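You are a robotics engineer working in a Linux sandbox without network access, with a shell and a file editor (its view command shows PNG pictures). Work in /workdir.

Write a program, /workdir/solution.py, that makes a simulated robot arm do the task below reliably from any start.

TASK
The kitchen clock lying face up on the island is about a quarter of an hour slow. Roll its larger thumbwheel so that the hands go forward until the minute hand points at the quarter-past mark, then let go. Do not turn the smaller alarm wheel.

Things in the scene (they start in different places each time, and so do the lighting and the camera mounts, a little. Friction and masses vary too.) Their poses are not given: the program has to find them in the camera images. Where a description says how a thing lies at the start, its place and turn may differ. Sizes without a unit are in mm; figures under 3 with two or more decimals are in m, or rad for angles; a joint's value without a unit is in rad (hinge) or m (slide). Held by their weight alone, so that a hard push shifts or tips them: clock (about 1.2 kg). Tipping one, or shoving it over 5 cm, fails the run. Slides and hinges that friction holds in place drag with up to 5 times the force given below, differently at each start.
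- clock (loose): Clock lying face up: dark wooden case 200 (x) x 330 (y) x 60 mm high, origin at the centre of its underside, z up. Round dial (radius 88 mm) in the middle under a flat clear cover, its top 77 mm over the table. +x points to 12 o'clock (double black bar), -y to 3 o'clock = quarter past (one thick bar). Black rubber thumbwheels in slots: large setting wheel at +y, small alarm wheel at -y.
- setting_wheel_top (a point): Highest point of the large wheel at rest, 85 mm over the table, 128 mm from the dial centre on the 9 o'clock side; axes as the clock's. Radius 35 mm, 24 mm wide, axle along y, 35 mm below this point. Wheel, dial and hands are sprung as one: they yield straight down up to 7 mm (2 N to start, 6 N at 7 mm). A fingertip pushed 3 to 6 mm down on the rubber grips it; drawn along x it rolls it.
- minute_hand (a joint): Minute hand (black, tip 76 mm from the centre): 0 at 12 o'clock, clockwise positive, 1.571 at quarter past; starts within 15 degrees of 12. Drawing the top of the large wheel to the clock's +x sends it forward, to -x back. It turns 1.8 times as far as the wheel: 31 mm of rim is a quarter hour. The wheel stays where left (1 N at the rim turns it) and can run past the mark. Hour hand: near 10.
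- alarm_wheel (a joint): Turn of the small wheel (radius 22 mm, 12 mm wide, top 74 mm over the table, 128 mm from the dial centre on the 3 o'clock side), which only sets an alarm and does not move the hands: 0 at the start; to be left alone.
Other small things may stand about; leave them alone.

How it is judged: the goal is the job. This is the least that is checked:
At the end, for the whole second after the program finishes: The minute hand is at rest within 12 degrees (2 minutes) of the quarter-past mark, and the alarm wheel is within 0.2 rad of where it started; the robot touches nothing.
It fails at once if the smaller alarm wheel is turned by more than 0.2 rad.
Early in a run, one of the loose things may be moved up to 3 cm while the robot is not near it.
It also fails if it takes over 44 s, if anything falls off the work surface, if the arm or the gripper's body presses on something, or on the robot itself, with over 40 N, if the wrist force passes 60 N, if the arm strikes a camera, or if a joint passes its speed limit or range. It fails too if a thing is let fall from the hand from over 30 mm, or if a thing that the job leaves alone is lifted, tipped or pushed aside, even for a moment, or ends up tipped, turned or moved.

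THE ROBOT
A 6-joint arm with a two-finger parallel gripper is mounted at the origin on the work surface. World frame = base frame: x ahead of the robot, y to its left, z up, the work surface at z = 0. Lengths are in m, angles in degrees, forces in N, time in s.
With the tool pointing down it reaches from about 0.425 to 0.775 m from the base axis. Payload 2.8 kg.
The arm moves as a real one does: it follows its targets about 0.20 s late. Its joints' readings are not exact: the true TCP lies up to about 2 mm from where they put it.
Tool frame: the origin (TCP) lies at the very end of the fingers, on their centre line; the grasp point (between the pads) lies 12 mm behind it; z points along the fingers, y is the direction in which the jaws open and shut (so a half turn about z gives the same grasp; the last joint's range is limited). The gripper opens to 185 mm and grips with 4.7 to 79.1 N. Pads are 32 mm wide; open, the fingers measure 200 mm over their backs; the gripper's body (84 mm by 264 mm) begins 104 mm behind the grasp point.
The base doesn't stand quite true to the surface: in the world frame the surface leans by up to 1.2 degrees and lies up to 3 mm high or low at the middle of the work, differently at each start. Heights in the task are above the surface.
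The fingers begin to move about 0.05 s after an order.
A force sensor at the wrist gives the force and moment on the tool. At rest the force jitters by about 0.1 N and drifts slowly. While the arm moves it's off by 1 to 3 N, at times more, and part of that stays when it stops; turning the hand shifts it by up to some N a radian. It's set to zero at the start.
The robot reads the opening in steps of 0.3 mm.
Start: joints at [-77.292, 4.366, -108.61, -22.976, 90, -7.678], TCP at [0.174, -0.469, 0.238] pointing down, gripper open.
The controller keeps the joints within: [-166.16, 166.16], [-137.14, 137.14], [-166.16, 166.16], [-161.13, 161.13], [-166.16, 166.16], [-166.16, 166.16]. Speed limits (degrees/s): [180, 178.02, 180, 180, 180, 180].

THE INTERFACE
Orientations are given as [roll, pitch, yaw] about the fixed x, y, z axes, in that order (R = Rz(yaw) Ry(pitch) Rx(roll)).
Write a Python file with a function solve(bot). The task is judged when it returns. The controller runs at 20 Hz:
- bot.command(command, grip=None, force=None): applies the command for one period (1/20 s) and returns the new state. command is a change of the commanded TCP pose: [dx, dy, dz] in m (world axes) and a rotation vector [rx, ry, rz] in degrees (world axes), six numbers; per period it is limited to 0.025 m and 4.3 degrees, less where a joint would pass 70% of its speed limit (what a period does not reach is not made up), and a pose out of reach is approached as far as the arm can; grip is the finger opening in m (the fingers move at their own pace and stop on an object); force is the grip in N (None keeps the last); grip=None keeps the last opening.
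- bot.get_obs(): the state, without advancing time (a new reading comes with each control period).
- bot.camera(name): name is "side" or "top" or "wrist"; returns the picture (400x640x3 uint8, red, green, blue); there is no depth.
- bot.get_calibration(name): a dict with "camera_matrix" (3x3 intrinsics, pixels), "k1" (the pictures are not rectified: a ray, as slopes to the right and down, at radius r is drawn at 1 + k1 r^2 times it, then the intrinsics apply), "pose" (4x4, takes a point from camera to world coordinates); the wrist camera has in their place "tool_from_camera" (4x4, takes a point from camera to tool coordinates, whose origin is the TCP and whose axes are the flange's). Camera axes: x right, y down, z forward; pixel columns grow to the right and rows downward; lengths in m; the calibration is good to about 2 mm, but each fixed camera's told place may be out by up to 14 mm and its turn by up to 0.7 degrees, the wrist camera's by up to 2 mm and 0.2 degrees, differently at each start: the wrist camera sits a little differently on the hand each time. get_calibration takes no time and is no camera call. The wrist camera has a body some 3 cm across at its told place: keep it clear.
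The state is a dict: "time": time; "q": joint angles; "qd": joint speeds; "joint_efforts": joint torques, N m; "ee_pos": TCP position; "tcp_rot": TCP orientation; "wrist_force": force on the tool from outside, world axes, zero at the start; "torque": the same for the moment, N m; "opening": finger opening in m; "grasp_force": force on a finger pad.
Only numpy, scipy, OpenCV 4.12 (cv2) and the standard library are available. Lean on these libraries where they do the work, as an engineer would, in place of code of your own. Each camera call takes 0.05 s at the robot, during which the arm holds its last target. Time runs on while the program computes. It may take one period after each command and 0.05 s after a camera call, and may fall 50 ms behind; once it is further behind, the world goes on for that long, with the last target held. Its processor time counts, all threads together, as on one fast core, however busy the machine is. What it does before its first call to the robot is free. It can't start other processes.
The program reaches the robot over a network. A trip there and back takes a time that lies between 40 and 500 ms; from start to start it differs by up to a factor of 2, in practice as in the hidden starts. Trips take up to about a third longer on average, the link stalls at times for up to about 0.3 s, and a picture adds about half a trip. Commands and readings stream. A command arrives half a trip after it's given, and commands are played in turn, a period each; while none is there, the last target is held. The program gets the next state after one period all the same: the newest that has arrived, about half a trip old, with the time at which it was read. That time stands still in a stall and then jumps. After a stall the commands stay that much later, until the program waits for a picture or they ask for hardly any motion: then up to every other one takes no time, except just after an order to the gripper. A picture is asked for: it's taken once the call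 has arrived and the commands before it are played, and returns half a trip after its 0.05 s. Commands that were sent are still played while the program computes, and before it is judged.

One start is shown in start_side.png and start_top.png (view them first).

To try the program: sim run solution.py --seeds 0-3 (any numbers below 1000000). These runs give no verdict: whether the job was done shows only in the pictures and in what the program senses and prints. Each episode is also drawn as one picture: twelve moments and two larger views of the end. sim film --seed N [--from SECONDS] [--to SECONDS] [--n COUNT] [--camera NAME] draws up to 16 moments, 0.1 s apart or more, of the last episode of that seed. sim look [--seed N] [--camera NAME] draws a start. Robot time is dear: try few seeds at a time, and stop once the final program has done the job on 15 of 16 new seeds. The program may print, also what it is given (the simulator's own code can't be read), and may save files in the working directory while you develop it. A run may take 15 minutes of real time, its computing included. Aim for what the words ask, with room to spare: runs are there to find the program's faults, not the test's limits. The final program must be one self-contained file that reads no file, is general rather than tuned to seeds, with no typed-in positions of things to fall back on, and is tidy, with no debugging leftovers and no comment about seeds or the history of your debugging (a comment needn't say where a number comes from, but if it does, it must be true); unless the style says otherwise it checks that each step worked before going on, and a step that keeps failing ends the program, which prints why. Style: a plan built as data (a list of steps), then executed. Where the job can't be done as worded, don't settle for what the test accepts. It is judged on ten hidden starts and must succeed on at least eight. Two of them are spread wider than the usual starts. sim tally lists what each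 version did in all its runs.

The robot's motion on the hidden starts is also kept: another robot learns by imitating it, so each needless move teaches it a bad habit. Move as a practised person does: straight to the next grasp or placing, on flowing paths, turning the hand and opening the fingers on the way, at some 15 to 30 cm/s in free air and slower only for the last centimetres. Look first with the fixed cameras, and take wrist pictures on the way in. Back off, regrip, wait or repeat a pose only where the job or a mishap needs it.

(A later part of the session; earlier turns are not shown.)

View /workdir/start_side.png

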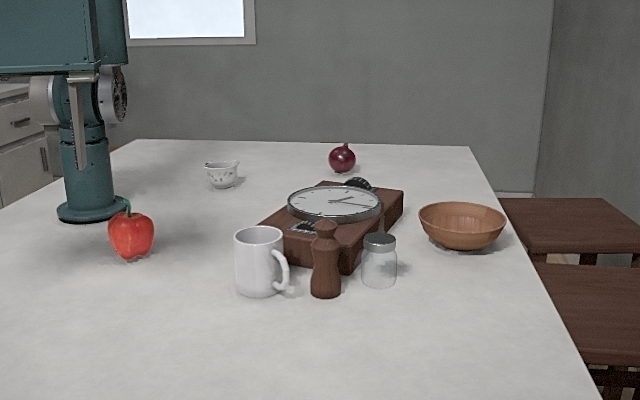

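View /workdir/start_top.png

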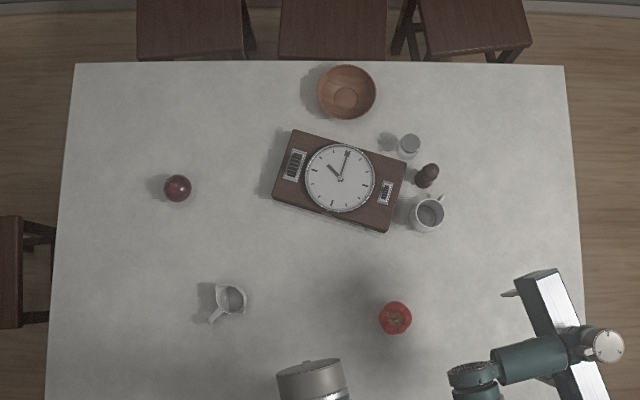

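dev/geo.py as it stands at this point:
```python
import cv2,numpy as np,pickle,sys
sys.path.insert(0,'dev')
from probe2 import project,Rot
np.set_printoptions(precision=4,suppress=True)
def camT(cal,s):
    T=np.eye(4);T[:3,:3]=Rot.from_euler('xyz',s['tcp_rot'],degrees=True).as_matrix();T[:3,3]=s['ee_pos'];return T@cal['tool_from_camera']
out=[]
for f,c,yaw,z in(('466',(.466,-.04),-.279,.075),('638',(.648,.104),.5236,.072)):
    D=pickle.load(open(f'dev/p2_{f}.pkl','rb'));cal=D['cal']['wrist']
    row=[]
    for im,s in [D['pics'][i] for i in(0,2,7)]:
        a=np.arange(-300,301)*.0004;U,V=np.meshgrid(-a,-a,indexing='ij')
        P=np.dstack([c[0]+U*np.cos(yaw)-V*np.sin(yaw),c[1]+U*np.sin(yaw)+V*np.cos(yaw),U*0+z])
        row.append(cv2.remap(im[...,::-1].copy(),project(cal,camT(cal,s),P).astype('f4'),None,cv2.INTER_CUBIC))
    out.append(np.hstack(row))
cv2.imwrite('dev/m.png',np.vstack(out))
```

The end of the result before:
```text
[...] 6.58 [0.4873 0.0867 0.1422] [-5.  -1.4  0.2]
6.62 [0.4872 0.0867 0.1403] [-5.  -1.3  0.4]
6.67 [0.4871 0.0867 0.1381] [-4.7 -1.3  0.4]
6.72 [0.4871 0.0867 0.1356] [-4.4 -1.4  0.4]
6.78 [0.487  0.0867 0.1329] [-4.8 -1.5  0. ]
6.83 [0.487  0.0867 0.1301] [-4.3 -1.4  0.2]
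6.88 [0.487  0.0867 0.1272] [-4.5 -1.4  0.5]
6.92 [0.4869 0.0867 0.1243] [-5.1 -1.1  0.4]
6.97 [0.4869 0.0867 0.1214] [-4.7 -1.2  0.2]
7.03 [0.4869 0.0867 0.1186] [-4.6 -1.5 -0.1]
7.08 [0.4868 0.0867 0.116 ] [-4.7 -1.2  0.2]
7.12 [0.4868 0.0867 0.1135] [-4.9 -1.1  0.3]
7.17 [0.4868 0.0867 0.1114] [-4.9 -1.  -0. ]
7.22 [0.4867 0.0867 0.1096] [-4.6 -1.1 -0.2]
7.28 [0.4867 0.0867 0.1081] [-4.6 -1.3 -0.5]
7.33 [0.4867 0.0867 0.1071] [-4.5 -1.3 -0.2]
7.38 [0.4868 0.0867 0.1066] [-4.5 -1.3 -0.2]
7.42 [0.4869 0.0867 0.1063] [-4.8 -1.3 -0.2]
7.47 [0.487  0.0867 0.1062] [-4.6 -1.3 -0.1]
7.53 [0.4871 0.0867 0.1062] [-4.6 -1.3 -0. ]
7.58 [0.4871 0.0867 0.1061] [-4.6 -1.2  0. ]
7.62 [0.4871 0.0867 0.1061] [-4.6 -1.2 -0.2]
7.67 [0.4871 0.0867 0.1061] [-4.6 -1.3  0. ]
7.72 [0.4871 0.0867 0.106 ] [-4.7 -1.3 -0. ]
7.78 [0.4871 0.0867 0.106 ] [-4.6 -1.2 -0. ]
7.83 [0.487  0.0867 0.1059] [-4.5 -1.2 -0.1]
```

```bash
cd /workdir; cat > solution.py <<'E'
"""Set the kitchen clock to quarter past by rolling its large thumbwheel.

The top camera finds the case, and the wrist camera fixes the dial from its hour
marks. The flat end of the shut fingers is pressed on the wheel and drawn along
it like a rack on a pinion, with the dial in the wrist camera's view throughout.
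Lengths are in m, forces in N and angles in rad.
"""
from collections import namedtuple

import cv2
import numpy as np
from scipy.optimize import least_squares
from scipy.spatial.transform import Rotation

# The clock. Its frame here has the origin at the centre of the dial's face.
CASE_HALF = (0.100, 0.165)
DIAL_RADIUS = 0.088
FACE_HEIGHT = 0.071                           # over the table
HAND_RISE = 0.003                             # minute hand over the face
WHEEL_TOP = np.array([0.0, 0.128, 0.085 - FACE_HEIGHT])
RIM_PER_RAD = 0.035 / 1.8                     # rim travel per turn of the minute hand
SPRING_START, SPRING_RATE, SPRING_TRAVEL = 2.0, 4.0 / 0.007, 0.007
QUARTER_PAST = np.pi / 2

# The job.
HOVER = 0.050                                 # fingertip over the wheel for the close look
CLEARANCE = 0.035                             # fingertip over the wheel after letting go
PRESS_DEPTH = 0.0045
STROKE_LOSS = 0.002                           # travel taken up by the arm's give under load
AIM_TOLERANCE = np.radians(4)
END_TOLERANCE = np.radians(6)

# Motion.
PERIOD = 0.05
UP = np.array([0.0, 0.0, 1.0])

Pose = namedtuple("Pose", "origin axes")
Step = namedtuple("Step", "name action tries resume_at")


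class StepFailed(Exception):
    """A step's check did not hold."""


def wrap(angle):
    return (angle + np.pi) % (2 * np.pi) - np.pi


def level_pose(origin, yaw):
    return Pose(np.asarray(origin, float), Rotation.from_euler("z", yaw).as_matrix())


def to_world(pose, points):
    return pose.origin + points @ pose.axes.T


def heading(pose):
    return np.arctan2(pose.axes[1, 0], pose.axes[0, 0])


def grid(half_x, half_y, pitch):
    """Points of the plane z = 0 around the origin: x down the rows, y along the columns."""
    nx, ny = round(half_x / pitch), round(half_y / pitch)
    x, y = np.mgrid[-nx:nx + 1, -ny:ny + 1] * pitch
    return np.dstack([x, y, np.zeros_like(x)])


# ---------------------------------------------------------------- vision

class View:
    """A grey picture together with the camera that took it."""

    def __init__(self, picture, calibration, world_from_camera):
        self.grey = cv2.cvtColor(picture, cv2.COLOR_RGB2GRAY).astype(np.float32)
        self.matrix, self.k1 = calibration["camera_matrix"], calibration["k1"]
        self.camera = Pose(world_from_camera[:3, 3], world_from_camera[:3, :3])

    def project(self, points):
        local = (points - self.camera.origin) @ self.camera.axes
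        slopes = local[..., :2] / local[..., 2:]
        slopes = slopes * (1 + self.k1 * (slopes ** 2).sum(-1, keepdims=True))
        return slopes * np.diag(self.matrix)[:2] + self.matrix[:2, 2]

    def sample(self, points):
        """Brightness seen at a 2-D array of world points."""
        pixels = self.project(points).astype(np.float32)
        return cv2.remap(self.grey, pixels, None, cv2.INTER_LINEAR, borderMode=cv2.BORDER_REPLICATE)


def match_case(view, centre, reach, yaws):
    """Best pose, within reach of centre, of a bright disc in a dark case on a bright table."""
    pitch, half, margin = 0.005, 0.21, 0.02
    points = centre + grid(reach[0] + half, reach[1] + half, pitch)
    picture = np.log(view.sample(points) + 10)
    cells = grid(half, half, pitch)
    radius = np.linalg.norm(cells, axis=2)
    disc = radius < DIAL_RADIUS
    n = len(cells) // 2
    best_contrast, best = -np.inf, None
    for yaw in yaws:
        beyond = (np.abs(cells @ level_pose(centre, yaw).axes)[..., :2] - CASE_HALF).max(axis=2)
        wood = (beyond < 0) & (radius > DIAL_RADIUS + 0.006)
        table = (beyond > 0) & (beyond < margin)
        kernel = 0.6 * disc / disc.sum() + 0.4 * table / table.sum() - wood / wood.sum()
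        response = cv2.matchTemplate(picture, kernel.astype(np.float32), cv2.TM_CCORR)
        _, contrast, _, (col, row) = cv2.minMaxLoc(response)
        if contrast > best_contrast:
            best_contrast, best = contrast, level_pose(points[row + n, col + n], yaw)
    if best_contrast < 0.35:
        raise StepFailed("no clock in the picture")
    return best


def turn_upright(view, clock):
    """Of the case's two possible turns, the one with the hands between 9 and 12 o'clock."""
    cells = grid(0.05, 0.05, 0.002)
    face = view.sample(to_world(clock, cells))
    hands = (np.linalg.norm(cells, axis=2) < 0.05) & (cells[..., 0] + cells[..., 1] > 0.015)
    if face[hands].mean() < face[hands[::-1, ::-1]].mean():
        return clock
    return level_pose(clock.origin, wrap(heading(clock) + np.pi))


def hour_mark(hour):
    """Pose of an hour mark on the face (x outward), and its picture."""
    radius, half_length, half_width = (0.075, 0.004, 0.0015) if hour % 3 else (0.071, 0.008, 0.0023)
    bar_offset = 0.0045 if hour == 0 else 0.0
    cells = grid(half_length + 0.003, bar_offset + half_width + 0.004, 0.0005)
    ink = (np.abs(cells[..., 0]) <= half_length) & (np.abs(np.abs(cells[..., 1]) - bar_offset) <= half_width)
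    turn = -hour * np.pi / 6
    pose = level_pose([radius * np.cos(turn), radius * np.sin(turn), 0], turn)
    return pose, cv2.GaussianBlur(1 - ink.astype(np.float32), (0, 0), 1.0)


HOUR_MARKS = [hour_mark(hour) for hour in range(12)]


def find_marks(view, clock, reach):
    """Places on the face, and pixels, of the hour marks seen within reach of where clock puts them."""
    pitch = 0.0005
    places, pixels = [], []
    for mark, template in HOUR_MARKS:
        half = np.array(template.shape) // 2 * pitch + reach
        patch = view.sample(to_world(clock, to_world(mark, grid(*half, pitch))))
        scores = cv2.matchTemplate(patch, template, cv2.TM_CCOEFF_NORMED)
        if scores.max() < 0.7:
            continue
        _, peak, _, (col, row) = cv2.minMaxLoc(scores)
        rows, cols = np.indices(scores.shape)
        weights = np.maximum(scores - peak + 0.08, 0) * (np.hypot(rows - row, cols - col) < 5)
        cell = np.array([np.average(rows, weights=weights), np.average(cols, weights=weights)])
        shift = np.append((cell - len(scores) // 2) * pitch, 0)
        places.append(mark.origin)
        pixels.append(view.project(to_world(clock, to_world(mark, shift))))
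    return np.array(places), np.array(pixels)


def fit_dial(view, clock):
    """Full pose of the dial from its hour marks, starting from a rough one."""
    def pose_of(p):
        return Pose(p[:3], Rotation.from_euler("xyz", p[3:]).as_matrix())

    def misses(p):
        return view.project(to_world(pose_of(p), places)) - pixels

    def residuals(p):
        return np.concatenate([misses(p).ravel(), 0.2 * p[3:5] / np.radians(1.0)])

    p = np.concatenate([clock.origin, [0, 0, heading(clock)]])
    for reach in (0.010, 0.003):
        places, pixels = find_marks(view, pose_of(p), reach)
        if len(places) < 6:
            raise StepFailed("too few hour marks in view")
        p = least_squares(residuals, p, loss="soft_l1", f_scale=0.3, x_scale="jac", max_nfev=30).x
    if (np.linalg.norm(misses(p), axis=1) < 1.0).sum() < 6:
        raise StepFailed("the hour marks do not fit a dial")
    return pose_of(p)


def read_minute_hand(view, clock):
    """Clockwise angle from 12, read in the ring between the hour hand's tip and the marks."""
    angles = np.radians(np.arange(-135, 225, 0.5))
    radii = np.linspace(0.052, 0.060, 9)[:, None]
    ring = np.dstack(np.broadcast_arrays(radii * np.cos(angles), -radii * np.sin(angles), HAND_RISE))
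    profile = view.sample(to_world(clock, ring)).mean(axis=0, keepdims=True)
    background = cv2.morphologyEx(profile, cv2.MORPH_CLOSE, np.ones((1, 31), np.uint8))
    darkness = (1 - profile / background)[0]
    if darkness.max() < 0.12:
        raise StepFailed("the minute hand is not visible")
    near = np.abs(angles - angles[darkness.argmax()]) < np.radians(6)
    return np.average(angles, weights=near * np.maximum(darkness - 0.6 * darkness.max(), 0))


# ---------------------------------------------------------------- motion

class Arm:
    """Streams paths for the downward-pointing, shut gripper and takes pictures."""

    def __init__(self, bot):
        self.bot = bot
        self.state = bot.get_obs()
        self.target = np.array(self.state["ee_pos"], float)
        self.rotation = Rotation.from_euler("xyz", self.state["tcp_rot"], degrees=True)
        self.yaw = np.radians(self.state["tcp_rot"][2])

    def send(self, position, yaw):
        rotation = Rotation.from_euler("xyz", [np.pi, 0, yaw])
        turn = (rotation * self.rotation.inv()).as_rotvec(degrees=True)
        self.state = self.bot.command(np.concatenate([position - self.target, turn]), grip=0.0, force=30.0)
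        self.target, self.rotation, self.yaw = position, rotation, yaw

    def hold(self, periods):
        for _ in range(periods):
            self.send(self.target, self.yaw)

    def follow(self, points, yaws, speeds, acceleration):
        """Run along a finely sampled path from rest to rest, within the given speeds."""
        lengths = np.maximum(np.linalg.norm(np.diff(points, axis=0), axis=1), 0.2 * np.abs(np.diff(yaws))) + 1e-9
        distance = np.concatenate([[0], np.cumsum(lengths)])
        limits = np.ones(len(points)) * speeds
        limits[[0, -1]] = 0
        speed = np.sqrt((limits ** 2 + 2 * acceleration * np.abs(distance[:, None] - distance)).min(axis=1))
        times = np.concatenate([[0], np.cumsum(2 * lengths / (speed[1:] + speed[:-1]))])
        for t in np.linspace(0, times[-1], int(np.ceil(times[-1] / PERIOD)) + 1)[1:]:
            self.send(np.array([np.interp(t, times, axis) for axis in points.T]), np.interp(t, times, yaws))

    def swing_to(self, goal, yaw):
        """Arc around the base, staying high until the end."""
        s = np.linspace(0, 1, 200)
        start = self.target
        bearing = np.arctan2(start[1], start[0])
        sweep = wrap(np.arctan2(goal[1], goal[0]) - bearing)
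        radius = np.interp(s, [0, 1], [np.hypot(*start[:2]), np.hypot(*goal[:2])])
        height = start[2] + (goal[2] - start[2]) * s ** 5
        points = np.column_stack([radius * np.cos(bearing + sweep * s), radius * np.sin(bearing + sweep * s), height])
        turn = sweep + wrap(yaw - self.yaw - sweep)
        self.follow(points, self.yaw + turn * s, 0.30, 0.7)

    def land_on(self, goal, yaw):
        """Curve over the goal and come straight down on it, slowly at the end."""
        s = np.linspace(0, 1, 100)
        across = 1 - np.maximum(1 - s / 0.75, 0) ** 2
        points = self.target + (goal - self.target) * np.column_stack([across, across, s])
        speeds = np.where(points[:, 2] - goal[2] < 0.009, 0.03, 0.15)
        self.follow(points, self.yaw + wrap(yaw - self.yaw) * across, speeds, 0.5)

    def shift(self, offset, speed, acceleration):
        s = np.linspace(0, 1, 50)
        self.follow(self.target + np.outer(s, offset), np.full(len(s), self.yaw), speed, acceleration)

    def settle(self):
        """Wait until the readings show the arm at rest at its target."""
        for _ in range(40):
            before = self.state
            self.hold(1)
            elapsed = self.state["time"] - before["time"]
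            moved = np.linalg.norm(self.state["ee_pos"] - before["ee_pos"])
            if moved < 0.004 * elapsed and np.linalg.norm(self.state["ee_pos"] - self.target) < 0.004:
                return

    def look(self, name):
        calibration = self.bot.get_calibration(name)
        if name != "wrist":
            return View(self.bot.camera(name), calibration, calibration["pose"])
        self.hold(4)                          # the arm runs 0.2 s behind its targets
        picture = self.bot.camera(name)
        self.state = self.bot.get_obs()
        tool = np.eye(4)
        tool[:3, :3] = Rotation.from_euler("xyz", self.state["tcp_rot"], degrees=True).as_matrix()
        tool[:3, 3] = self.state["ee_pos"]
        return View(picture, calibration, tool @ calibration["tool_from_camera"])
E
cat > dev/off.py <<'E'
import sys,pickle,time,glob; sys.path.insert(0,'.')
from solution import *
np.set_printoptions(precision=4,suppress=True,linewidth=200)
def wv(cal,im,s):
    T=np.eye(4);T[:3,:3]=Rotation.from_euler('xyz',s['tcp_rot'],degrees=True).as_matrix();T[:3,3]=s['ee_pos'];return View(im,cal,T@cal['tool_from_camera'])
def top(im,cal):
    v=View(im,cal,cal['pose']);return turn_upright(v,match_case(v,np.array([.55,0,FACE_HEIGHT]),(.3,.5),np.radians(np.arange(-90,90,5))))
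if __name__=='__main__':
  for f in('466','638'):
    D=pickle.load(open(f'dev/p2_{f}.pkl','rb'));t=time.process_time();c=top(D['top'],D['cal']['top']);print(c.origin,np.degrees(heading(c)),time.process_time()-t)
    for im,s in D['pics']:
        v=wv(D['cal']['wrist'],im,s);t=time.process_time()
        r=match_case(v,c.origin,(.07,.07),heading(c)+np.radians(np.arange(-21,22,3)))
        d=fit_dial(v,r);h=read_minute_hand(v,d);t=time.process_time()-t
        pl,px=find_marks(v,d,.003);e=np.linalg.norm(v.project(to_world(d,pl))-px,axis=1)
        print(r.origin,d.origin,Rotation.from_matrix(d.axes).as_euler('xyz',degrees=True).round(2),'W',to_world(d,WHEEL_TOP),'hand',np.degrees(h).round(1),len(pl),np.median(e).round(2),e.max().round(2),round(t,3))
  for i in range(12):
    im=cv2.imread(f'dev/top_{i}.png')[...,::-1].copy();c=top(im,D['cal']['top']);print(i,View(im,D['cal']['top'],D['cal']['top']['pose']).project(c.origin).round(),np.degrees(heading(c)))
E
python3 dev/off.py
```

```text
[ 0.465 -0.04   0.071] -15.000000000000002 0.048018487
[ 0.46  -0.045  0.071] [ 0.4606 -0.0435  0.0756] [  0.46   0.46 -15.72] W [0.4953 0.0796 0.0907] hand -2.6 11 0.09 0.24 0.041
[ 0.46  -0.045  0.071] [ 0.4604 -0.0431  0.0752] [  0.78   0.47 -15.79] W [0.4953 0.0799 0.091 ] hand -3.5 12 0.16 0.32 0.041
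[ 0.46  -0.045  0.071] [ 0.4604 -0.0432  0.0751] [  0.73   0.41 -15.8 ] W [0.4953 0.0798 0.0908] hand -3.7 12 0.17 0.29 0.04
[ 0.46  -0.045  0.071] [ 0.4604 -0.043   0.0694] [  0.7    0.35 -15.79] W [0.4953 0.0799 0.085 ] hand -3.3 9 0.07 0.21 0.038
[ 0.46  -0.045  0.071] [ 0.4611 -0.0422  0.0684] [  0.61   0.18 -15.87] W [0.4961 0.0808 0.0838] hand 15.3 8 0.09 0.35 0.038
[ 0.46  -0.045  0.071] [ 0.4611 -0.0421  0.0685] [  0.67   0.16 -15.88] W [0.4961 0.0808 0.084 ] hand 45.2 6 0.09 0.18 0.038
Traceback (most recent call last):
  File "/workdir/dev/off.py", line 14, in <module>
    d=fit_dial(v,r);h=read_minute_hand(v,d);t=time.process_time()-t
  File "/workdir/solution.py", line 173, in fit_dial
    raise StepFailed("too few hour marks in view")
solution.StepFailed: too few hour marks in view
```

```bash
cd /workdir; python3 - <<'E'
s=open('solution.py').read()
s=s.replace("""        scores = cv2.matchTemplate(patch, template, cv2.TM_CCOEFF_NORMED)
""","""        scores = cv2.matchTemplate(without_shadows(patch, 21), template, cv2.TM_CCOEFF_NORMED)
""")
s=s.replace('''def match_case(''','''def without_shadows(picture, width):
    """Brightness relative to the background, keeping only dark bars under width columns wide."""
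    background = cv2.morphologyEx(picture, cv2.MORPH_CLOSE, np.ones((1, width), np.uint8))
    return (picture + 10) / (background + 10)


def match_case(''')
s=s.replace("""    background = cv2.morphologyEx(profile, cv2.MORPH_CLOSE, np.ones((1, 31), np.uint8))
    darkness = (1 - profile / background)[0]
""","""    darkness = 1 - without_shadows(profile, 31)[0]
""")
s=s.replace("0.2 * p[3:5] / np.radians(1.0)","0.2 * np.degrees(p[3:5] - turn[:2])")
s=s.replace("""    p = np.concatenate([clock.origin, [0, 0, heading(clock)]])
""","""    turn = Rotation.from_matrix(clock.axes).as_euler("xyz")
    p = np.concatenate([clock.origin, turn])
""")
s=s.replace("len(places) < 6","len(places) < MIN_MARKS").replace(".sum() < 6",".sum() < MIN_MARKS")
s=s.replace("END_TOLERANCE = np.radians(6)\n","END_TOLERANCE = np.radians(6)\nMIN_MARKS = 5                                 # hour marks needed to fix the dial\n")
open('solution.py','w').write(s)
E
python3 dev/off.py
```

```text
[ 0.465 -0.04   0.071] -15.000000000000002 0.04160949700000005
[ 0.46  -0.045  0.071] [ 0.4609 -0.0434  0.0766] [  0.45   0.12 -15.69] W [0.4955 0.0797 0.0916] hand -2.8 11 0.06 0.16 0.038
[ 0.46  -0.045  0.071] [ 0.4609 -0.0428  0.0764] [  0.77   0.03 -15.7 ] W [0.4955 0.0802 0.0921] hand -3.8 12 0.13 1.36 0.038
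[ 0.46  -0.045  0.071] [ 0.4606 -0.043   0.0757] [  0.67   0.13 -15.72] W [0.4953 0.08   0.0912] hand -3.9 12 0.09 1.77 0.037
[ 0.46  -0.045  0.071] [ 0.4605 -0.043   0.0696] [  0.76   0.29 -15.76] W [0.4953 0.08   0.0852] hand -3.3 11 0.12 0.34 0.038
[ 0.46  -0.045  0.071] [ 0.461  -0.0422  0.0682] [  0.71   0.26 -15.9 ] W [0.4961 0.0807 0.0838] hand 15.4 12 0.14 0.33 0.038
[ 0.46  -0.045  0.071] [ 0.4609 -0.0424  0.0678] [  0.62   0.09 -15.85] W [0.4958 0.0805 0.0832] hand 45.3 12 0.24 2.48 0.039
[ 0.46  -0.045  0.071] [ 0.4612 -0.0421  0.0683] [  0.77   0.18 -15.92] W [0.4963 0.0808 0.084 ] hand 75.4 9 0.13 0.17 0.039
[ 0.46  -0.045  0.071] [ 0.4614 -0.0421  0.0758] [  0.7    0.14 -15.88] W [0.4965 0.0808 0.0914] hand 70.7 11 0.08 0.12 0.039
[0.64  0.125 0.071] 29.999999999999996 0.045320576999999806
[0.655 0.11  0.071] [0.653  0.1086 0.0717] [ 0.14  0.78 29.28] W [0.5906 0.2203 0.086 ] hand -7.0 12 0.09 0.25 0.04
[0.655 0.11  0.071] [0.6526 0.109  0.0711] [ 0.29  0.85 29.24] W [0.5903 0.2208 0.0858] hand -7.3 12 0.09 0.29 0.04
[0.66  0.11  0.071] [0.6524 0.109  0.0709] [ 0.33  0.76 29.29] W [0.59   0.2207 0.0856] hand -7.4 12 0.1 0.28 0.042
[0.65  0.105 0.071] [0.6524 0.109  0.0706] [ 0.26  0.82 29.26] W [0.59   0.2207 0.0852] hand -7.4 12 0.11 0.31 0.042
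[0.65  0.105 0.071] [0.6525 0.1089 0.0705] [ 0.24  0.84 29.25] W [0.5902 0.2207 0.085 ] hand -7.5 12 0.12 1.5 0.042
[0.65  0.105 0.071] [0.6525 0.1092 0.0707] [ 0.35  0.87 29.23] W [0.5902 0.2209 0.0855] hand -7.4 9 0.11 0.25 0.042
[0.655 0.105 0.071] [0.6526 0.1091 0.0706] [ 0.31  0.85 29.24] W [0.5903 0.2208 0.0853] hand -7.6 9 0.09 0.28 0.043
[0.65  0.11  0.071] [0.6528 0.109  0.0709] [ 0.25  0.81 29.26] W [0.5905 0.2207 0.0855] hand -7.4 12 0.08 0.27 0.04
0 [325. 222.] -19.999999999999996
1 [273. 157.] 29.999999999999996
2 [313. 202.] 0.0
3 [363. 153.] -9.999999999999998
4 [329. 182.] -29.999999999999996
5 [259. 193.] -25.0
6 [352. 223.] -19.999999999999996
7 [280. 202.] -40.0
8 [288. 220.] 0.0
9 [294. 172.] 0.0
10 [349. 163.] -35.0
11 [316. 213.] -35.0
```

```bash
cd /workdir; python3 - <<'E'
s=open('solution.py').read()
s=s.replace("for reach in (0.010, 0.003):",'for reach, loss in ((0.010, "soft_l1"), (0.003, "cauchy")):').replace('loss="soft_l1", f_scale=0.3','loss=loss, f_scale=0.2')
a=s.index("    def shift(");b=s.index("    def settle(")
s=s[:a]+'''    def shift(self, offset, speed, acceleration=0.5):
        s = np.linspace(0, 1, 50)
        self.follow(self.target + np.outer(s, offset), np.full(len(s), self.yaw), speed, acceleration)

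    def draw(self, stroke, sink):
        """Draw the fingertip through stroke, changing its depth by sink as it sets off."""
        s = np.linspace(0, 1, 100)
        points = self.target + np.outer(s, stroke) - np.outer(1 - (1 - s) ** 10, sink * UP)
        self.follow(points, np.full(len(s), self.yaw), 0.04, 0.12)

    def lift_off(self, stroke, height):
        """Finish with a short stroke that curves up into the air."""
        s = np.linspace(0, 1, 150)
        points = self.target + np.outer(1 - (1 - s) ** 8, stroke) + np.outer(s ** 3, height * UP)
        speeds = np.where(points[:, 2] - self.target[2] < 0.006, 0.025, 0.15)
        self.follow(points, np.full(len(s), self.yaw), speeds, 0.5)

'''+s[b:]
s=s.replace('''STROKE_LOSS = 0.002                           # travel taken up by the arm's give under load
AIM_TOLERANCE = np.radians(4)
''','''LIFT_LOSS = 0.0015                            # the fingertip gives back this much as it lifts
ROLL_TOLERANCE = np.radians(15)               # what is left is made up while letting go
''').replace('"name action tries resume_at"','"name action recover resume_at"')
s=s.replace("# Motion.\n","MAX_FAILURES = 3                              # of any one step\nLAST_RETRY_TIME = 32.0                        # s\n\n# Motion.\n").replace("dial\n\nMAX_F","dial\nMAX_F")
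s=s.replace("SPRING_START, SPRING_RATE, SPRING_TRAVEL = 2.0, 4.0 / 0.007, 0.007","SPRING_START, SPRING_RATE = 2.0, 4.0 / 0.007")
s+='''

# ---------------------------------------------------------------- the job

class Job:
    """What is known of the clock, and the steps that act on it."""

    def __init__(self, bot):
        self.arm = Arm(bot)
        self.clock = None                     # pose of the dial at rest
        self.hand = None                      # angle of the minute hand
        self.free_force = None                # upward force reading with the fingertip in the air
        self.depth = 0.0                      # how far the wheel is pressed down
        self.wanted_depth = PRESS_DEPTH

    def wheel_top(self):
        return to_world(self.clock, WHEEL_TOP)

    def forward(self):
        yaw = heading(self.clock)
        return np.array([np.cos(yaw), np.sin(yaw), 0.0])

    def rim_to_go(self):
        return (QUARTER_PAST - self.hand) * RIM_PER_RAD

    def require_hand_within(self, tolerance):
        if abs(self.hand - QUARTER_PAST) > tolerance:
            raise StepFailed(f"the minute hand is {np.degrees(self.hand - QUARTER_PAST):+.0f} degrees from the mark")

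    def find_clock(self):
        view = self.arm.look("top")
        workspace_centre, workspace_half = np.array([0.55, 0.0, FACE_HEIGHT]), (0.35, 0.55)
        case = match_case(view, workspace_centre, workspace_half, np.radians(np.arange(-90, 90, 4)))
        self.clock = turn_upright(view, case)

    def go_over_wheel(self):
        self.arm.swing_to(self.wheel_top() + HOVER * UP - 0.02 * self.forward(), heading(self.clock))

    def read_dial(self):
        """Fix the clock afresh, since it may have been moved, and read the time."""
        view = self.arm.look("wrist")
        yaws = heading(self.clock) + np.radians(np.arange(-24, 25, 3))
        self.clock = fit_dial(view, match_case(view, self.clock.origin, (0.08, 0.08), yaws))
        self.hand = read_minute_hand(view, self.clock)
        self.free_force = self.arm.state["wrist_force"][2]

    def press_wheel(self):
        """Land half a stroke short of the wheel's top; the spring's force tells the depth."""
        start = self.wheel_top() - self.rim_to_go() / 2 * self.forward()
        self.arm.land_on(start - self.wanted_depth * UP, heading(self.clock))
        for _ in range(3):
            self.arm.settle()
            force = self.arm.state["wrist_force"][2] - self.free_force
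            self.depth = (force - SPRING_START) / SPRING_RATE
            if abs(self.wanted_depth - self.depth) < 0.0025:
                return
            self.arm.shift(np.clip(self.depth - self.wanted_depth, -0.004, 0.003) * UP, 0.03)
        raise StepFailed(f"the wheel pushes back with {force:.1f} N")

    def roll_wheel(self):
        self.arm.draw(self.rim_to_go() * self.forward(), self.wanted_depth - self.depth)
        view = self.arm.look("wrist")
        sunk = fit_dial(view, self.clock._replace(origin=self.clock.origin - self.wanted_depth * UP))
        self.hand = read_minute_hand(view, sunk)
        self.require_hand_within(ROLL_TOLERANCE)

    def let_go(self):
        self.arm.lift_off((self.rim_to_go() + LIFT_LOSS) * self.forward(), CLEARANCE + self.wanted_depth)

    def check_time(self):
        self.read_dial()
        self.require_hand_within(END_TOLERANCE)

    def rise(self):
        """Get clear of the wheel or, if already clear, gain a wider view."""
        self.arm.shift(CLEARANCE * UP, 0.15)

    def rise_and_press_harder(self):
        self.rise()
        self.wanted_depth = min(self.wanted_depth + 0.001, 0.0065)


# A failed step runs its recovery, and the plan goes on from the step that it names.
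PLAN = [
    Step("find the clock", Job.find_clock, None, "find the clock"),
    Step("go over the wheel", Job.go_over_wheel, None, None),
    Step("read the dial", Job.read_dial, Job.rise, "read the dial"),
    Step("press the wheel", Job.press_wheel, Job.rise, "read the dial"),
    Step("roll the wheel", Job.roll_wheel, Job.rise_and_press_harder, "read the dial"),
    Step("let go", Job.let_go, None, None),
    Step("check the time", Job.check_time, None, "press the wheel"),
]


def solve(bot):
    job = Job(bot)
    names = [step.name for step in PLAN]
    failures = dict.fromkeys(names, 0)
    index = 0
    while index < len(PLAN):
        step = PLAN[index]
        try:
            step.action(job)
            index += 1
        except StepFailed as reason:
            print(f"{step.name}: {reason}")
            failures[step.name] += 1
            if step.recover:
                step.recover(job)
            if failures[step.name] >= MAX_FAILURES or job.arm.state["time"] > LAST_RETRY_TIME:
                print(f"Giving up: could not {step.name}.")
                return
            index = names.index(step.resume_at)
    print(f"Done: the minute hand is at {np.degrees(job.hand):.1f} degrees (quarter past is 90).")
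'''
open('solution.py','w').write(s)
E
cat > dev/tail.py <<'E'

import pickle
_solve=solve
def solve(bot):
    np.set_printoptions(precision=1,suppress=True,linewidth=200)
    D={'cal':{n:bot.get_calibration(n) for n in['top','wrist']},'pics':[],'log':[]}; tag=['']
    class B:
        get_obs=staticmethod(bot.get_obs); get_calibration=staticmethod(bot.get_calibration)
        def command(s,*a,**k):
            r=bot.command(*a,**k); D['log'].append((tag[0],a[0],r)); return r
        def camera(s,n):
            im=bot.camera(n); D['pics'].append((n,im,bot.get_obs())); return im
    g=globals(); _fit=fit_dial; last=[None]
    def fit(v,c): last[0]=_fit(v,c); return last[0]
    g['fit_dial']=fit
    for i,st in enumerate(PLAN):
        def act(job,st=st):
            tag[0]=st.name
            try: st.action(job)
            finally:
                s=job.arm.state; m=f"{s['time']:5.1f} {st.name:18}"
                if job.hand is not None:
                    A=level_pose([0,0,0],heading(job.clock)).axes
                    if st.name=='read the dial': D['f0']=s['wrist_force']; D['A']=A; D['W']=job.wheel_top()
                    m+=f" hand {np.degrees(job.hand):5.1f} tip-W {(s['ee_pos']-D['W'])@A*1e3} lag {(job.arm.target-s['ee_pos'])@A*1e3} F {(s['wrist_force']-D['f0'])@A} depth {job.depth*1e3:.1f} W' {(to_world(last[0],WHEEL_TOP)-D['W'])@A*1e3}"
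                elif job.clock is not None: m+=f" W {job.wheel_top()*1e3} yaw {np.degrees(heading(job.clock)):.0f}"
                if st.name=='read the dial' and 'W' in D: m+=f" W {D['W']*1e3}"
                print(m)
        PLAN[i]=st._replace(action=act)
    try: _solve(B())
    finally: pickle.dump(D,open('/workdir/dev/r_%d.pkl'%int(D['cal']['top']['pose'][0,3]*1e5),'wb')); print('file',int(D['cal']['top']['pose'][0,3]*1e5))
E
cat solution.py dev/tail.py > dev/dbg.py; sim run dev/dbg.py --seeds 0-3
```

```text
seed 0: ran (9.36 s, 0.1 s of it while the program computed)
  peaks (forces smoothed over 0.04 s; joint_speed as a share of its limit): {'wrist_N': 5.91, 'joint_speed': 0.19}
  printed:
      0.0 find the clock     W [504.6  81.7  85. ] yaw -18
      3.0 go over the wheel  W [504.6  81.7  85. ] yaw -18
      3.4 read the dial      hand  -3.6 tip-W [-10.2   3.   46.8] lag [-1.   0.9 -2.2] F [0. 0. 0.] depth 0.0 W' [0. 0. 0.] W [495.2  81.2  90.5]
      5.2 press the wheel    hand  -3.6 tip-W [-15.3  -0.2  -6.2] lag [-0.5  0.2 -1.2] F [0.2 3.  4.5] depth 4.3 W' [0. 0. 0.]
      6.8 roll the wheel     hand  91.5 tip-W [16.  -0.8 -6.9] lag [-0.1  0.8 -0.7] F [-0.8 -2.7  4.6] depth 4.3 W' [ 0.6 -2.2 -4.4]
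      7.6 let go             hand  91.5 tip-W [16.5 -0.6 14.6] lag [ 0.4  0.6 17.3] F [ 0.2  0.1 -0.5] depth 4.3 W' [ 0.6 -2.2 -4.4]
      8.0 check the time     hand  92.9 tip-W [16.9 -0.5 31.8] lag [-0.   0.5  0.2] F [ 0.  -0.3 -0. ] depth 4.3 W' [ 0.1 -2.1  1.5]
    Done: the minute hand is at 92.9 degrees (quarter past is 90).
    file 27638
seed 1: ran (10.42 s, 0.15 s of it while the program computed)
  peaks (forces smoothed over 0.04 s; joint_speed as a share of its limit): {'wrist_N': 6.97, 'joint_speed': 0.18}
  printed:
      0.0 find the clock     W [576.  235.9  85. ] yaw 30
      3.7 go over the wheel  W [576.  235.9  85. ] yaw 30
      4.1 read the dial      hand  -7.3 tip-W [-24.8  16.8  52.6] lag [-0.2  1.9 -2.3] F [0. 0. 0.] depth 0.0 W' [0. 0. 0.] W [589.7 221.9  84.7]
      6.0 press the wheel    hand  -7.3 tip-W [-16.4  -0.4  -6.1] lag [-0.1  0.4 -1.3] F [-0.3  0.3  4.6] depth 4.6 W' [0. 0. 0.]
      7.7 roll the wheel     hand  79.4 tip-W [14.3 -2.4 -8.2] lag [2.2 2.4 0.9] F [-0.9  3.5  5.5] depth 4.6 W' [ 1.2 -3.  -6.1]
      8.6 let go             hand  79.4 tip-W [20.2 -0.6 12.1] lag [ 1.4  0.6 20.1] F [-0.   0.8 -0.6] depth 4.6 W' [ 1.2 -3.  -6.1]
      9.0 check the time     hand  94.7 tip-W [21.3 -0.1 32.1] lag [0.3 0.3 0.1] F [-0.1 -0.1 -0.2] depth 4.6 W' [ 0.6 -3.   0.9]
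    Done: the minute hand is at 94.7 degrees (quarter past is 90).
    file 27140
seed 2: ran (9.55 s, 0.15 s of it while the program computed)
  peaks (forces smoothed over 0.04 s; joint_speed as a share of its limit): {'wrist_N': 6.84, 'joint_speed': 0.19}
  printed:
      0.0 find the clock     W [515.5 122.9  85. ] yaw 2
      3.1 go over the wheel  W [515.5 122.9  85. ] yaw 2
      3.5 read the dial      hand -10.5 tip-W [-12.8  -1.7  49.8] lag [-0.8  1.5 -2.3] F [0. 0. 0.] depth 0.0 W' [0. 0. 0.] W [509.1 122.5  87.5]
      5.3 press the wheel    hand -10.5 tip-W [-16.6  -0.3  -6.3] lag [-0.4  0.3 -1.2] F [0.1 0.7 4.5] depth 4.3 W' [0. 0. 0.]
      6.9 roll the wheel     hand  81.1 tip-W [14.6  0.5 -8.4] lag [ 2.4 -0.5  0.6] F [-0.8 -4.   5.5] depth 4.3 W' [ 0.8 -0.4 -7.1]
      7.8 let go             hand  81.1 tip-W [20.1 -0.  14.3] lag [ 1.4  0.  17.4] F [-0.2 -0.3  0.6] depth 4.3 W' [ 0.8 -0.4 -7.1]
      8.2 check the time     hand  93.1 tip-W [21.3 -0.3 31.4] lag [0.3 0.4 0.4] F [ 0.1 -0.3  0. ] depth 4.3 W' [ 0.5 -0.6  1. ]
    Done: the minute hand is at 93.1 degrees (quarter past is 90).
    file 26205
seed 3: ran (25.5 s, 0.05 s of it while the program computed)
  peaks (forces smoothed over 0.04 s; joint_speed as a share of its limit): {'wrist_N': 7.8, 'joint_speed': 0.29}
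  printed:
      0.0 find the clock     W [648.4  12.3  85. ] yaw -6
      3.1 go over the wheel  W [648.4  12.3  85. ] yaw -6
      3.5 read the dial      hand  -7.5 tip-W [-19.3  -9.9  49.9] lag [-0.7  1.7 -2.4] F [0. 0. 0.] depth 0.0 W' [0. 0. 0.] W [649.3  20.6  87.5]
      5.3 press the wheel    hand  -7.5 tip-W [-16.   -0.6  -6.9] lag [-0.5  0.6 -1.3] F [0.7 0.5 4.4] depth 4.2 W' [0. 0. 0.]
      6.9 roll the wheel     hand  84.8 tip-W [15.  -0.3 -9.3] lag [1.6 0.3 0.7] F [-0.7 -3.4  6.3] depth 4.2 W' [ 0.5 -1.  -6.6]
      7.7 let go             hand  84.8 tip-W [18.3  0.3 11.7] lag [ 1.6 -0.3 19.2] F [ 0.2 -0.3  0.2] depth 4.2 W' [ 0.5 -1.  -6.6]
      8.1 check the time     hand  84.8 tip-W [19.6  0.5 30.7] lag [ 0.2 -0.5  0.2] F [ 0.1 -0.1 -0.1] depth 4.2 W' [ 0.5 -1.  -6.6]
    check the time: the hour marks do not fit a dial
      9.9 press the wheel    hand  84.8 tip-W [-0.3 -0.8 -6.5] lag [-0.5  0.8 -1.3] F [ 1.  -0.1  4.5] depth 4.4 W' [ 0.5 -1.  -6.6]
     10.5 roll the wheel     hand  90.8 tip-W [-0.8 -0.8 -8.8] lag [1.6 0.8 0.9] F [-0.9  0.3  5.4] depth 4.4 W' [ 0.3 -0.8 -5.9]
     11.3 let go             hand  90.8 tip-W [ 1.2 -0.7 13.9] lag [ 0.9  0.7 17.7] F [-0.3  0.  -0.2] depth 4.4 W' [ 0.3 -0.8 -5.9]
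     11.7 check the time     hand 123.8 tip-W [ 1.5 -1.7 31.5] lag [0.4 0.6 0.1] F [-0.  -0.1  0. ] depth 4.4 W' [-64.8  16.5  -0.3]
    check the time: the minute hand is +34 degrees from the mark
     14.7 press the wheel    hand 123.8 tip-W [-59.1  15.9 -11.9] lag [ 0.1  0.5 -4.9] F [-0.6  0.   0.4] depth -3.6 W' [-64.8  16.5  -0.3]
    press the wheel: the wheel pushes back with -0.1 N
     15.6 read the dial      hand 154.3 tip-W [ 68.5 -21.2  19.2] lag [0.5 0.2 0.1] F [0. 0. 0.] depth -3.6 W' [0. 0. 0.] W [531.4 -32.4  86.4]
     18.7 press the wheel    hand 154.3 tip-W [ 10.6  -0.4 -11.6] lag [ 0.3  0.4 -4.9] F [-0.6 -0.1  0. ] depth -3.9 W' [0. 0. 0.]
    press the wheel: the wheel pushes back with -0.2 N
     19.6 read the dial      hand 154.3 tip-W [10.4  0.  18.1] lag [ 0.5 -0.   0.4] F [0. 0. 0.] depth -3.9 W' [0. 0. 0.] W [531.4 -32.4  86.4]
    read the dial: the hour marks do not fit a dial
     20.5 read the dial      hand 184.5 tip-W [ 73.2 -23.7  56. ] lag [ 0.5  0.1 -0.1] F [0. 0. 0.] depth -3.9 W' [0. 0. 0.] W [506.9 -94.6  84. ]
     23.6 press the wheel    hand 184.5 tip-W [ 15.6  -0.3 -11.6] lag [ 0.5  0.3 -4.9] F [-0.4 -0.3  0.2] depth -3.1 W' [0. 0. 0.]
    press the wheel: the wheel pushes back with 0.2 N
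    Giving up: could not press the wheel.
    file 25147
seed 0 drawn, picture: /workdir/pics/film_7_0.png
seed 1 drawn, picture: /workdir/pics/film_7_1.png
seed 2 drawn, picture: /workdir/pics/film_7_2.png
seed 3 drawn, picture: /workdir/pics/film_7_3.png
4 run
```

```bash
cd /workdir; python3 -c "
import cv2,numpy as np,pickle
A=pickle.load(open('dev/r_25147.pkl','rb'))
ims=[p[1][...,::-1] for p in A['pics']][:9]
cv2.imwrite('dev/m.png',np.vstack([np.hstack(ims[i:i+3]) for i in range(0,9,3)]))"
```

View /workdir/dev/m.png

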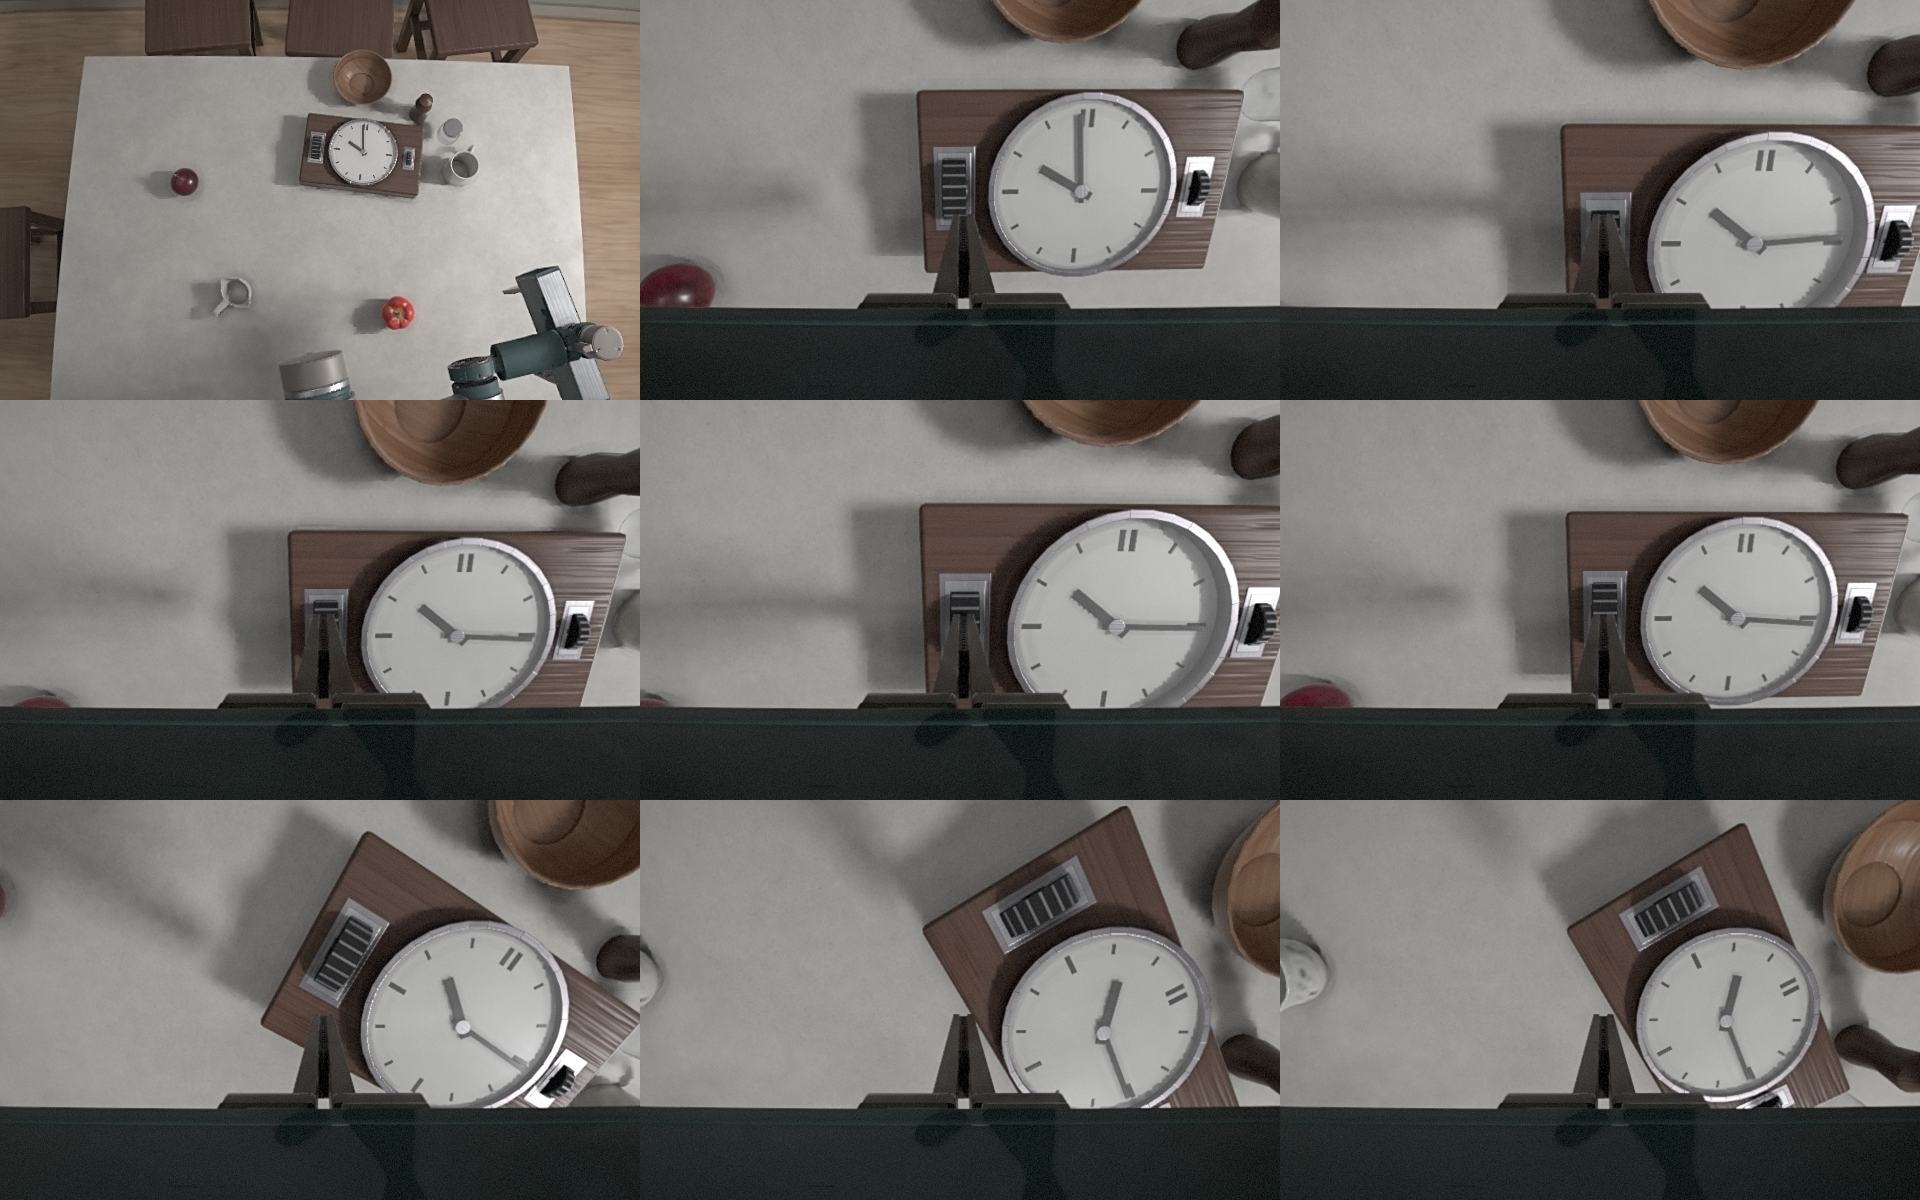

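```bash
cd /workdir; python3 - <<'E'
s=open('solution.py').read()
a=s.index("def hour_mark(");b=s.index("def find_marks(")
s=s[:a]+'''def hour_mark(hour, cells):
    """Pose of an hour mark on the face (x outward), and which cells of its own frame it covers."""
    radius, half_length, half_width = (0.075, 0.004, 0.0015) if hour % 3 else (0.071, 0.008, 0.0023)
    bar_offset = 0.0045 if hour == 0 else 0.0
    turn = -hour * np.pi / 6
    pose = level_pose([radius * np.cos(turn), radius * np.sin(turn), 0], turn)
    return pose
'''[:0]+'''def hour_mark(hour):
    """An hour mark: its pose on the face (x outward), its picture and its inked points."""
    radius, half_length, half_width = (0.075, 0.004, 0.0015) if hour % 3 else (0.071, 0.008, 0.0023)
    bar_offset = 0.0045 if hour == 0 else 0.0
    cells = grid(half_length + 0.003, bar_offset + half_width + 0.004, MARK_PITCH)
    ink = (np.abs(cells[..., 0]) <= half_length) & (np.abs(np.abs(cells[..., 1]) - bar_offset) <= half_width)
    turn = -hour * np.pi / 6
    pose = level_pose([radius * np.cos(turn), radius * np.sin(turn), 0], turn)
    return Mark(pose, cv2.GaussianBlur(1 - ink.astype(np.float32), (0, 0), 1.0), to_world(pose, cells[ink]))


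HOUR_MARKS = [hour_mark(hour) for hour in range(12)]


def match_face(view, clock):
    """Rough pose of the whole pattern of hour marks near clock; the long bars settle its turn."""
    pitch, half, reach = 0.002, 0.084, 0.08
    points = clock.origin + grid(half + reach, half + reach, pitch)
    picture = view.sample(points)
    darkness = cv2.morphologyEx(picture, cv2.MORPH_BLACKHAT, np.ones((5, 5), np.uint8))
    darkness = cv2.GaussianBlur(darkness, (0, 0), 0.8)
    ink = np.concatenate([mark.ink for mark in HOUR_MARKS])
    n = round(half / pitch)
    edges = (np.arange(-n, n + 2) - 0.5) * pitch
    best_score, best = -np.inf, None
    for yaw in heading(clock) + np.radians(np.arange(-24, 25, 2)):
        turned = ink @ level_pose(clock.origin, yaw).axes.T
        template = np.histogram2d(turned[:, 0], turned[:, 1], edges)[0].astype(np.float32)
        scores = cv2.matchTemplate(darkness, cv2.GaussianBlur(template, (0, 0), 0.8), cv2.TM_CCOEFF_NORMED)
        _, score, _, (col, row) = cv2.minMaxLoc(scores)
        if score > best_score:
            best_score, best = score, level_pose(points[row + n, col + n], yaw)
    return best


'''+s[b:]
s=s.replace('''    pitch = 0.0005
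    places, pixels = [], []
    for mark, template in HOUR_MARKS:
        half = np.array(template.shape) // 2 * pitch + reach
        patch = view.sample(to_world(clock, to_world(mark, grid(*half, pitch))))''','''    places, pixels = [], []
    for mark, template, _ in HOUR_MARKS:
        half = np.array(template.shape) // 2 * MARK_PITCH + reach
        patch = view.sample(to_world(clock, to_world(mark, grid(*half, MARK_PITCH))))''').replace("// 2) * pitch, 0)","// 2) * MARK_PITCH, 0)")
s=s.replace('Step = namedtuple','Mark = namedtuple("Mark", "pose template ink")\nStep = namedtuple')
s=s.replace("MIN_MARKS = 5                                 # hour marks needed to fix the dial\n","")
s=s.replace("# Motion.\n","# Vision.\nMARK_PITCH = 0.0005                           # cell size of the hour marks' pictures\nMIN_MARKS = 5                                 # hour marks needed to fix the dial\n\n# Motion.\n")
s=s.replace('''        yaws = heading(self.clock) + np.radians(np.arange(-24, 25, 3))
        self.clock = fit_dial(view, match_case(view, self.clock.origin, (0.08, 0.08), yaws))
''','''        self.clock = fit_dial(view, match_face(view, self.clock))
''')
s=s.replace('''        self.read_dial()
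        self.require''','''        self.require''')
s=s.replace('''    Step("check the time"''','''    Step("read the dial again", Job.read_dial, Job.rise, "read the dial again"),
    Step("check the time"''')
s=s.replace("FACE_HEIGHT = 0.071 ","FACE_HEIGHT = 0.073 ")
s=s.replace("PRESS_DEPTH = 0.0045\n","PRESS_DEPTH = 0.0033                          # the arm sinks 1 to 2 mm more as it draws\nLANDING_SLACK = 0.001                         # the arm stops this much short on its way down\n")
s=s.replace("LIFT_LOSS = 0.0015                            # the fingertip gives back this much as it lifts\n","")
s=s.replace("(self.rim_to_go() + LIFT_LOSS) * self.forward()","self.rim_to_go() * self.forward()")
s=s.replace("start - self.wanted_depth * UP,","start - (self.wanted_depth + LANDING_SLACK) * UP,")
s=s.replace("self.wanted_depth + 0.001, 0.0065","self.wanted_depth + 0.0015, 0.0063")
s=s.replace("HOVER = 0.050 ","HOVER = 0.060 ")
# the case is only sought in the top picture
s=s.replace('''def match_case(view, centre, reach, yaws):
    """Best pose, within reach of centre, of a bright disc in a dark case on a bright table."""
    pitch, half, margin = 0.005, 0.21, 0.02
    points = centre + grid(reach[0] + half, reach[1] + half, pitch)''','''def match_case(view):
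    """Best pose in the workspace, but for a half turn, of a bright disc in a dark case on a bright table."""
    pitch, half, margin = 0.005, 0.21, 0.02
    centre = np.array([0.55, 0.0, FACE_HEIGHT])
    points = centre + grid(0.35 + half, 0.55 + half, pitch)''').replace("    for yaw in yaws:\n","    for yaw in np.radians(np.arange(-90, 90, 4)):\n")
s=s.replace('''        workspace_centre, workspace_half = np.array([0.55, 0.0, FACE_HEIGHT]), (0.35, 0.55)
        case = match_case(view, workspace_centre, workspace_half, np.radians(np.arange(-90, 90, 4)))
        self.clock = turn_upright(view, case)''','''        self.clock = turn_upright(view, match_case(view))''')
open('solution.py','w').write(s)
E
cat > dev/off.py <<'E'
import sys,pickle,time,glob; sys.path.insert(0,'.')
from solution import *
np.set_printoptions(precision=4,suppress=True,linewidth=200)
rng=np.random.default_rng(0)
def wv(cal,im,s):
    T=np.eye(4);T[:3,:3]=Rotation.from_euler('xyz',s['tcp_rot'],degrees=True).as_matrix();T[:3,3]=s['ee_pos'];return View(im,cal,T@cal['tool_from_camera'])
def top(im,cal):
    v=View(im,cal,cal['pose']);return turn_upright(v,match_case(v))
if __name__=='__main__':
  bad=tot=0
  for f in sorted(glob.glob('dev/*.pkl')):
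    D=pickle.load(open(f,'rb'))
    if 'top' in D: T=D['top'];P=D['pics']
    else: T=D['pics'][0][1];P=[p[1:] for p in D['pics'][1:]]
    c=top(T,D['cal']['top']);o=[]
    for im,s in P:
        v=wv(D['cal']['wrist'],im,s);t=time.process_time()
        d=fit_dial(v,match_face(v,c));h=read_minute_hand(v,d);t=time.process_time()-t
        o.append(f"{np.degrees(h):.1f}/{np.degrees(heading(d)):.1f}")
        for k in range(12):
            pr=level_pose(d.origin+rng.uniform(-1,1,3)*[.06,.06,.012],heading(d)+np.radians(rng.uniform(-18,18)));tot+=1
            im2=np.clip(im*rng.uniform(.5,1.25)+rng.normal(0,2,im.shape),0,255).astype('u1');v=wv(D['cal']['wrist'],im2,s)
            try:
                e=fit_dial(v,match_face(v,pr));err=np.linalg.norm(to_world(e,WHEEL_TOP)-to_world(d,WHEEL_TOP));dh=np.degrees(read_minute_hand(v,e)-h)
                if err>.002 or abs(dh)>1.5: bad+=1;print('  off',len(o),err,dh)
            except StepFailed as x: bad+=1;print('  fail',len(o),x)
    print(f,*o,round(t,3))
  print(bad,tot)
E
python3 dev/off.py
```

```text
dev/p2_466.pkl -2.7/-15.7 -3.7/-15.7 -3.8/-15.7 -3.3/-15.8 15.4/-15.9 45.3/-15.9 75.4/-15.9 70.7/-15.9 0.057
dev/p2_638.pkl -7.1/29.3 -7.3/29.2 -7.4/29.3 -7.4/29.3 -7.5/29.2 -7.4/29.2 -7.6/29.2 -7.4/29.3 0.055
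dev/r_25147.pkl -7.5/-5.7 84.8/-5.8 92.4/-5.7 90.9/-5.8 93.8/-5.8 94.2/-5.8 94.4/-5.7 94.3/-5.8 0.055
dev/r_26205.pkl -10.5/0.3 81.1/0.0 93.1/0.0 0.055
dev/r_27140.pkl -7.3/29.4 79.4/29.0 94.7/29.0 0.057
dev/r_27638.pkl -3.6/-15.7 91.5/-15.7 92.9/-15.6 0.056
0 396
```

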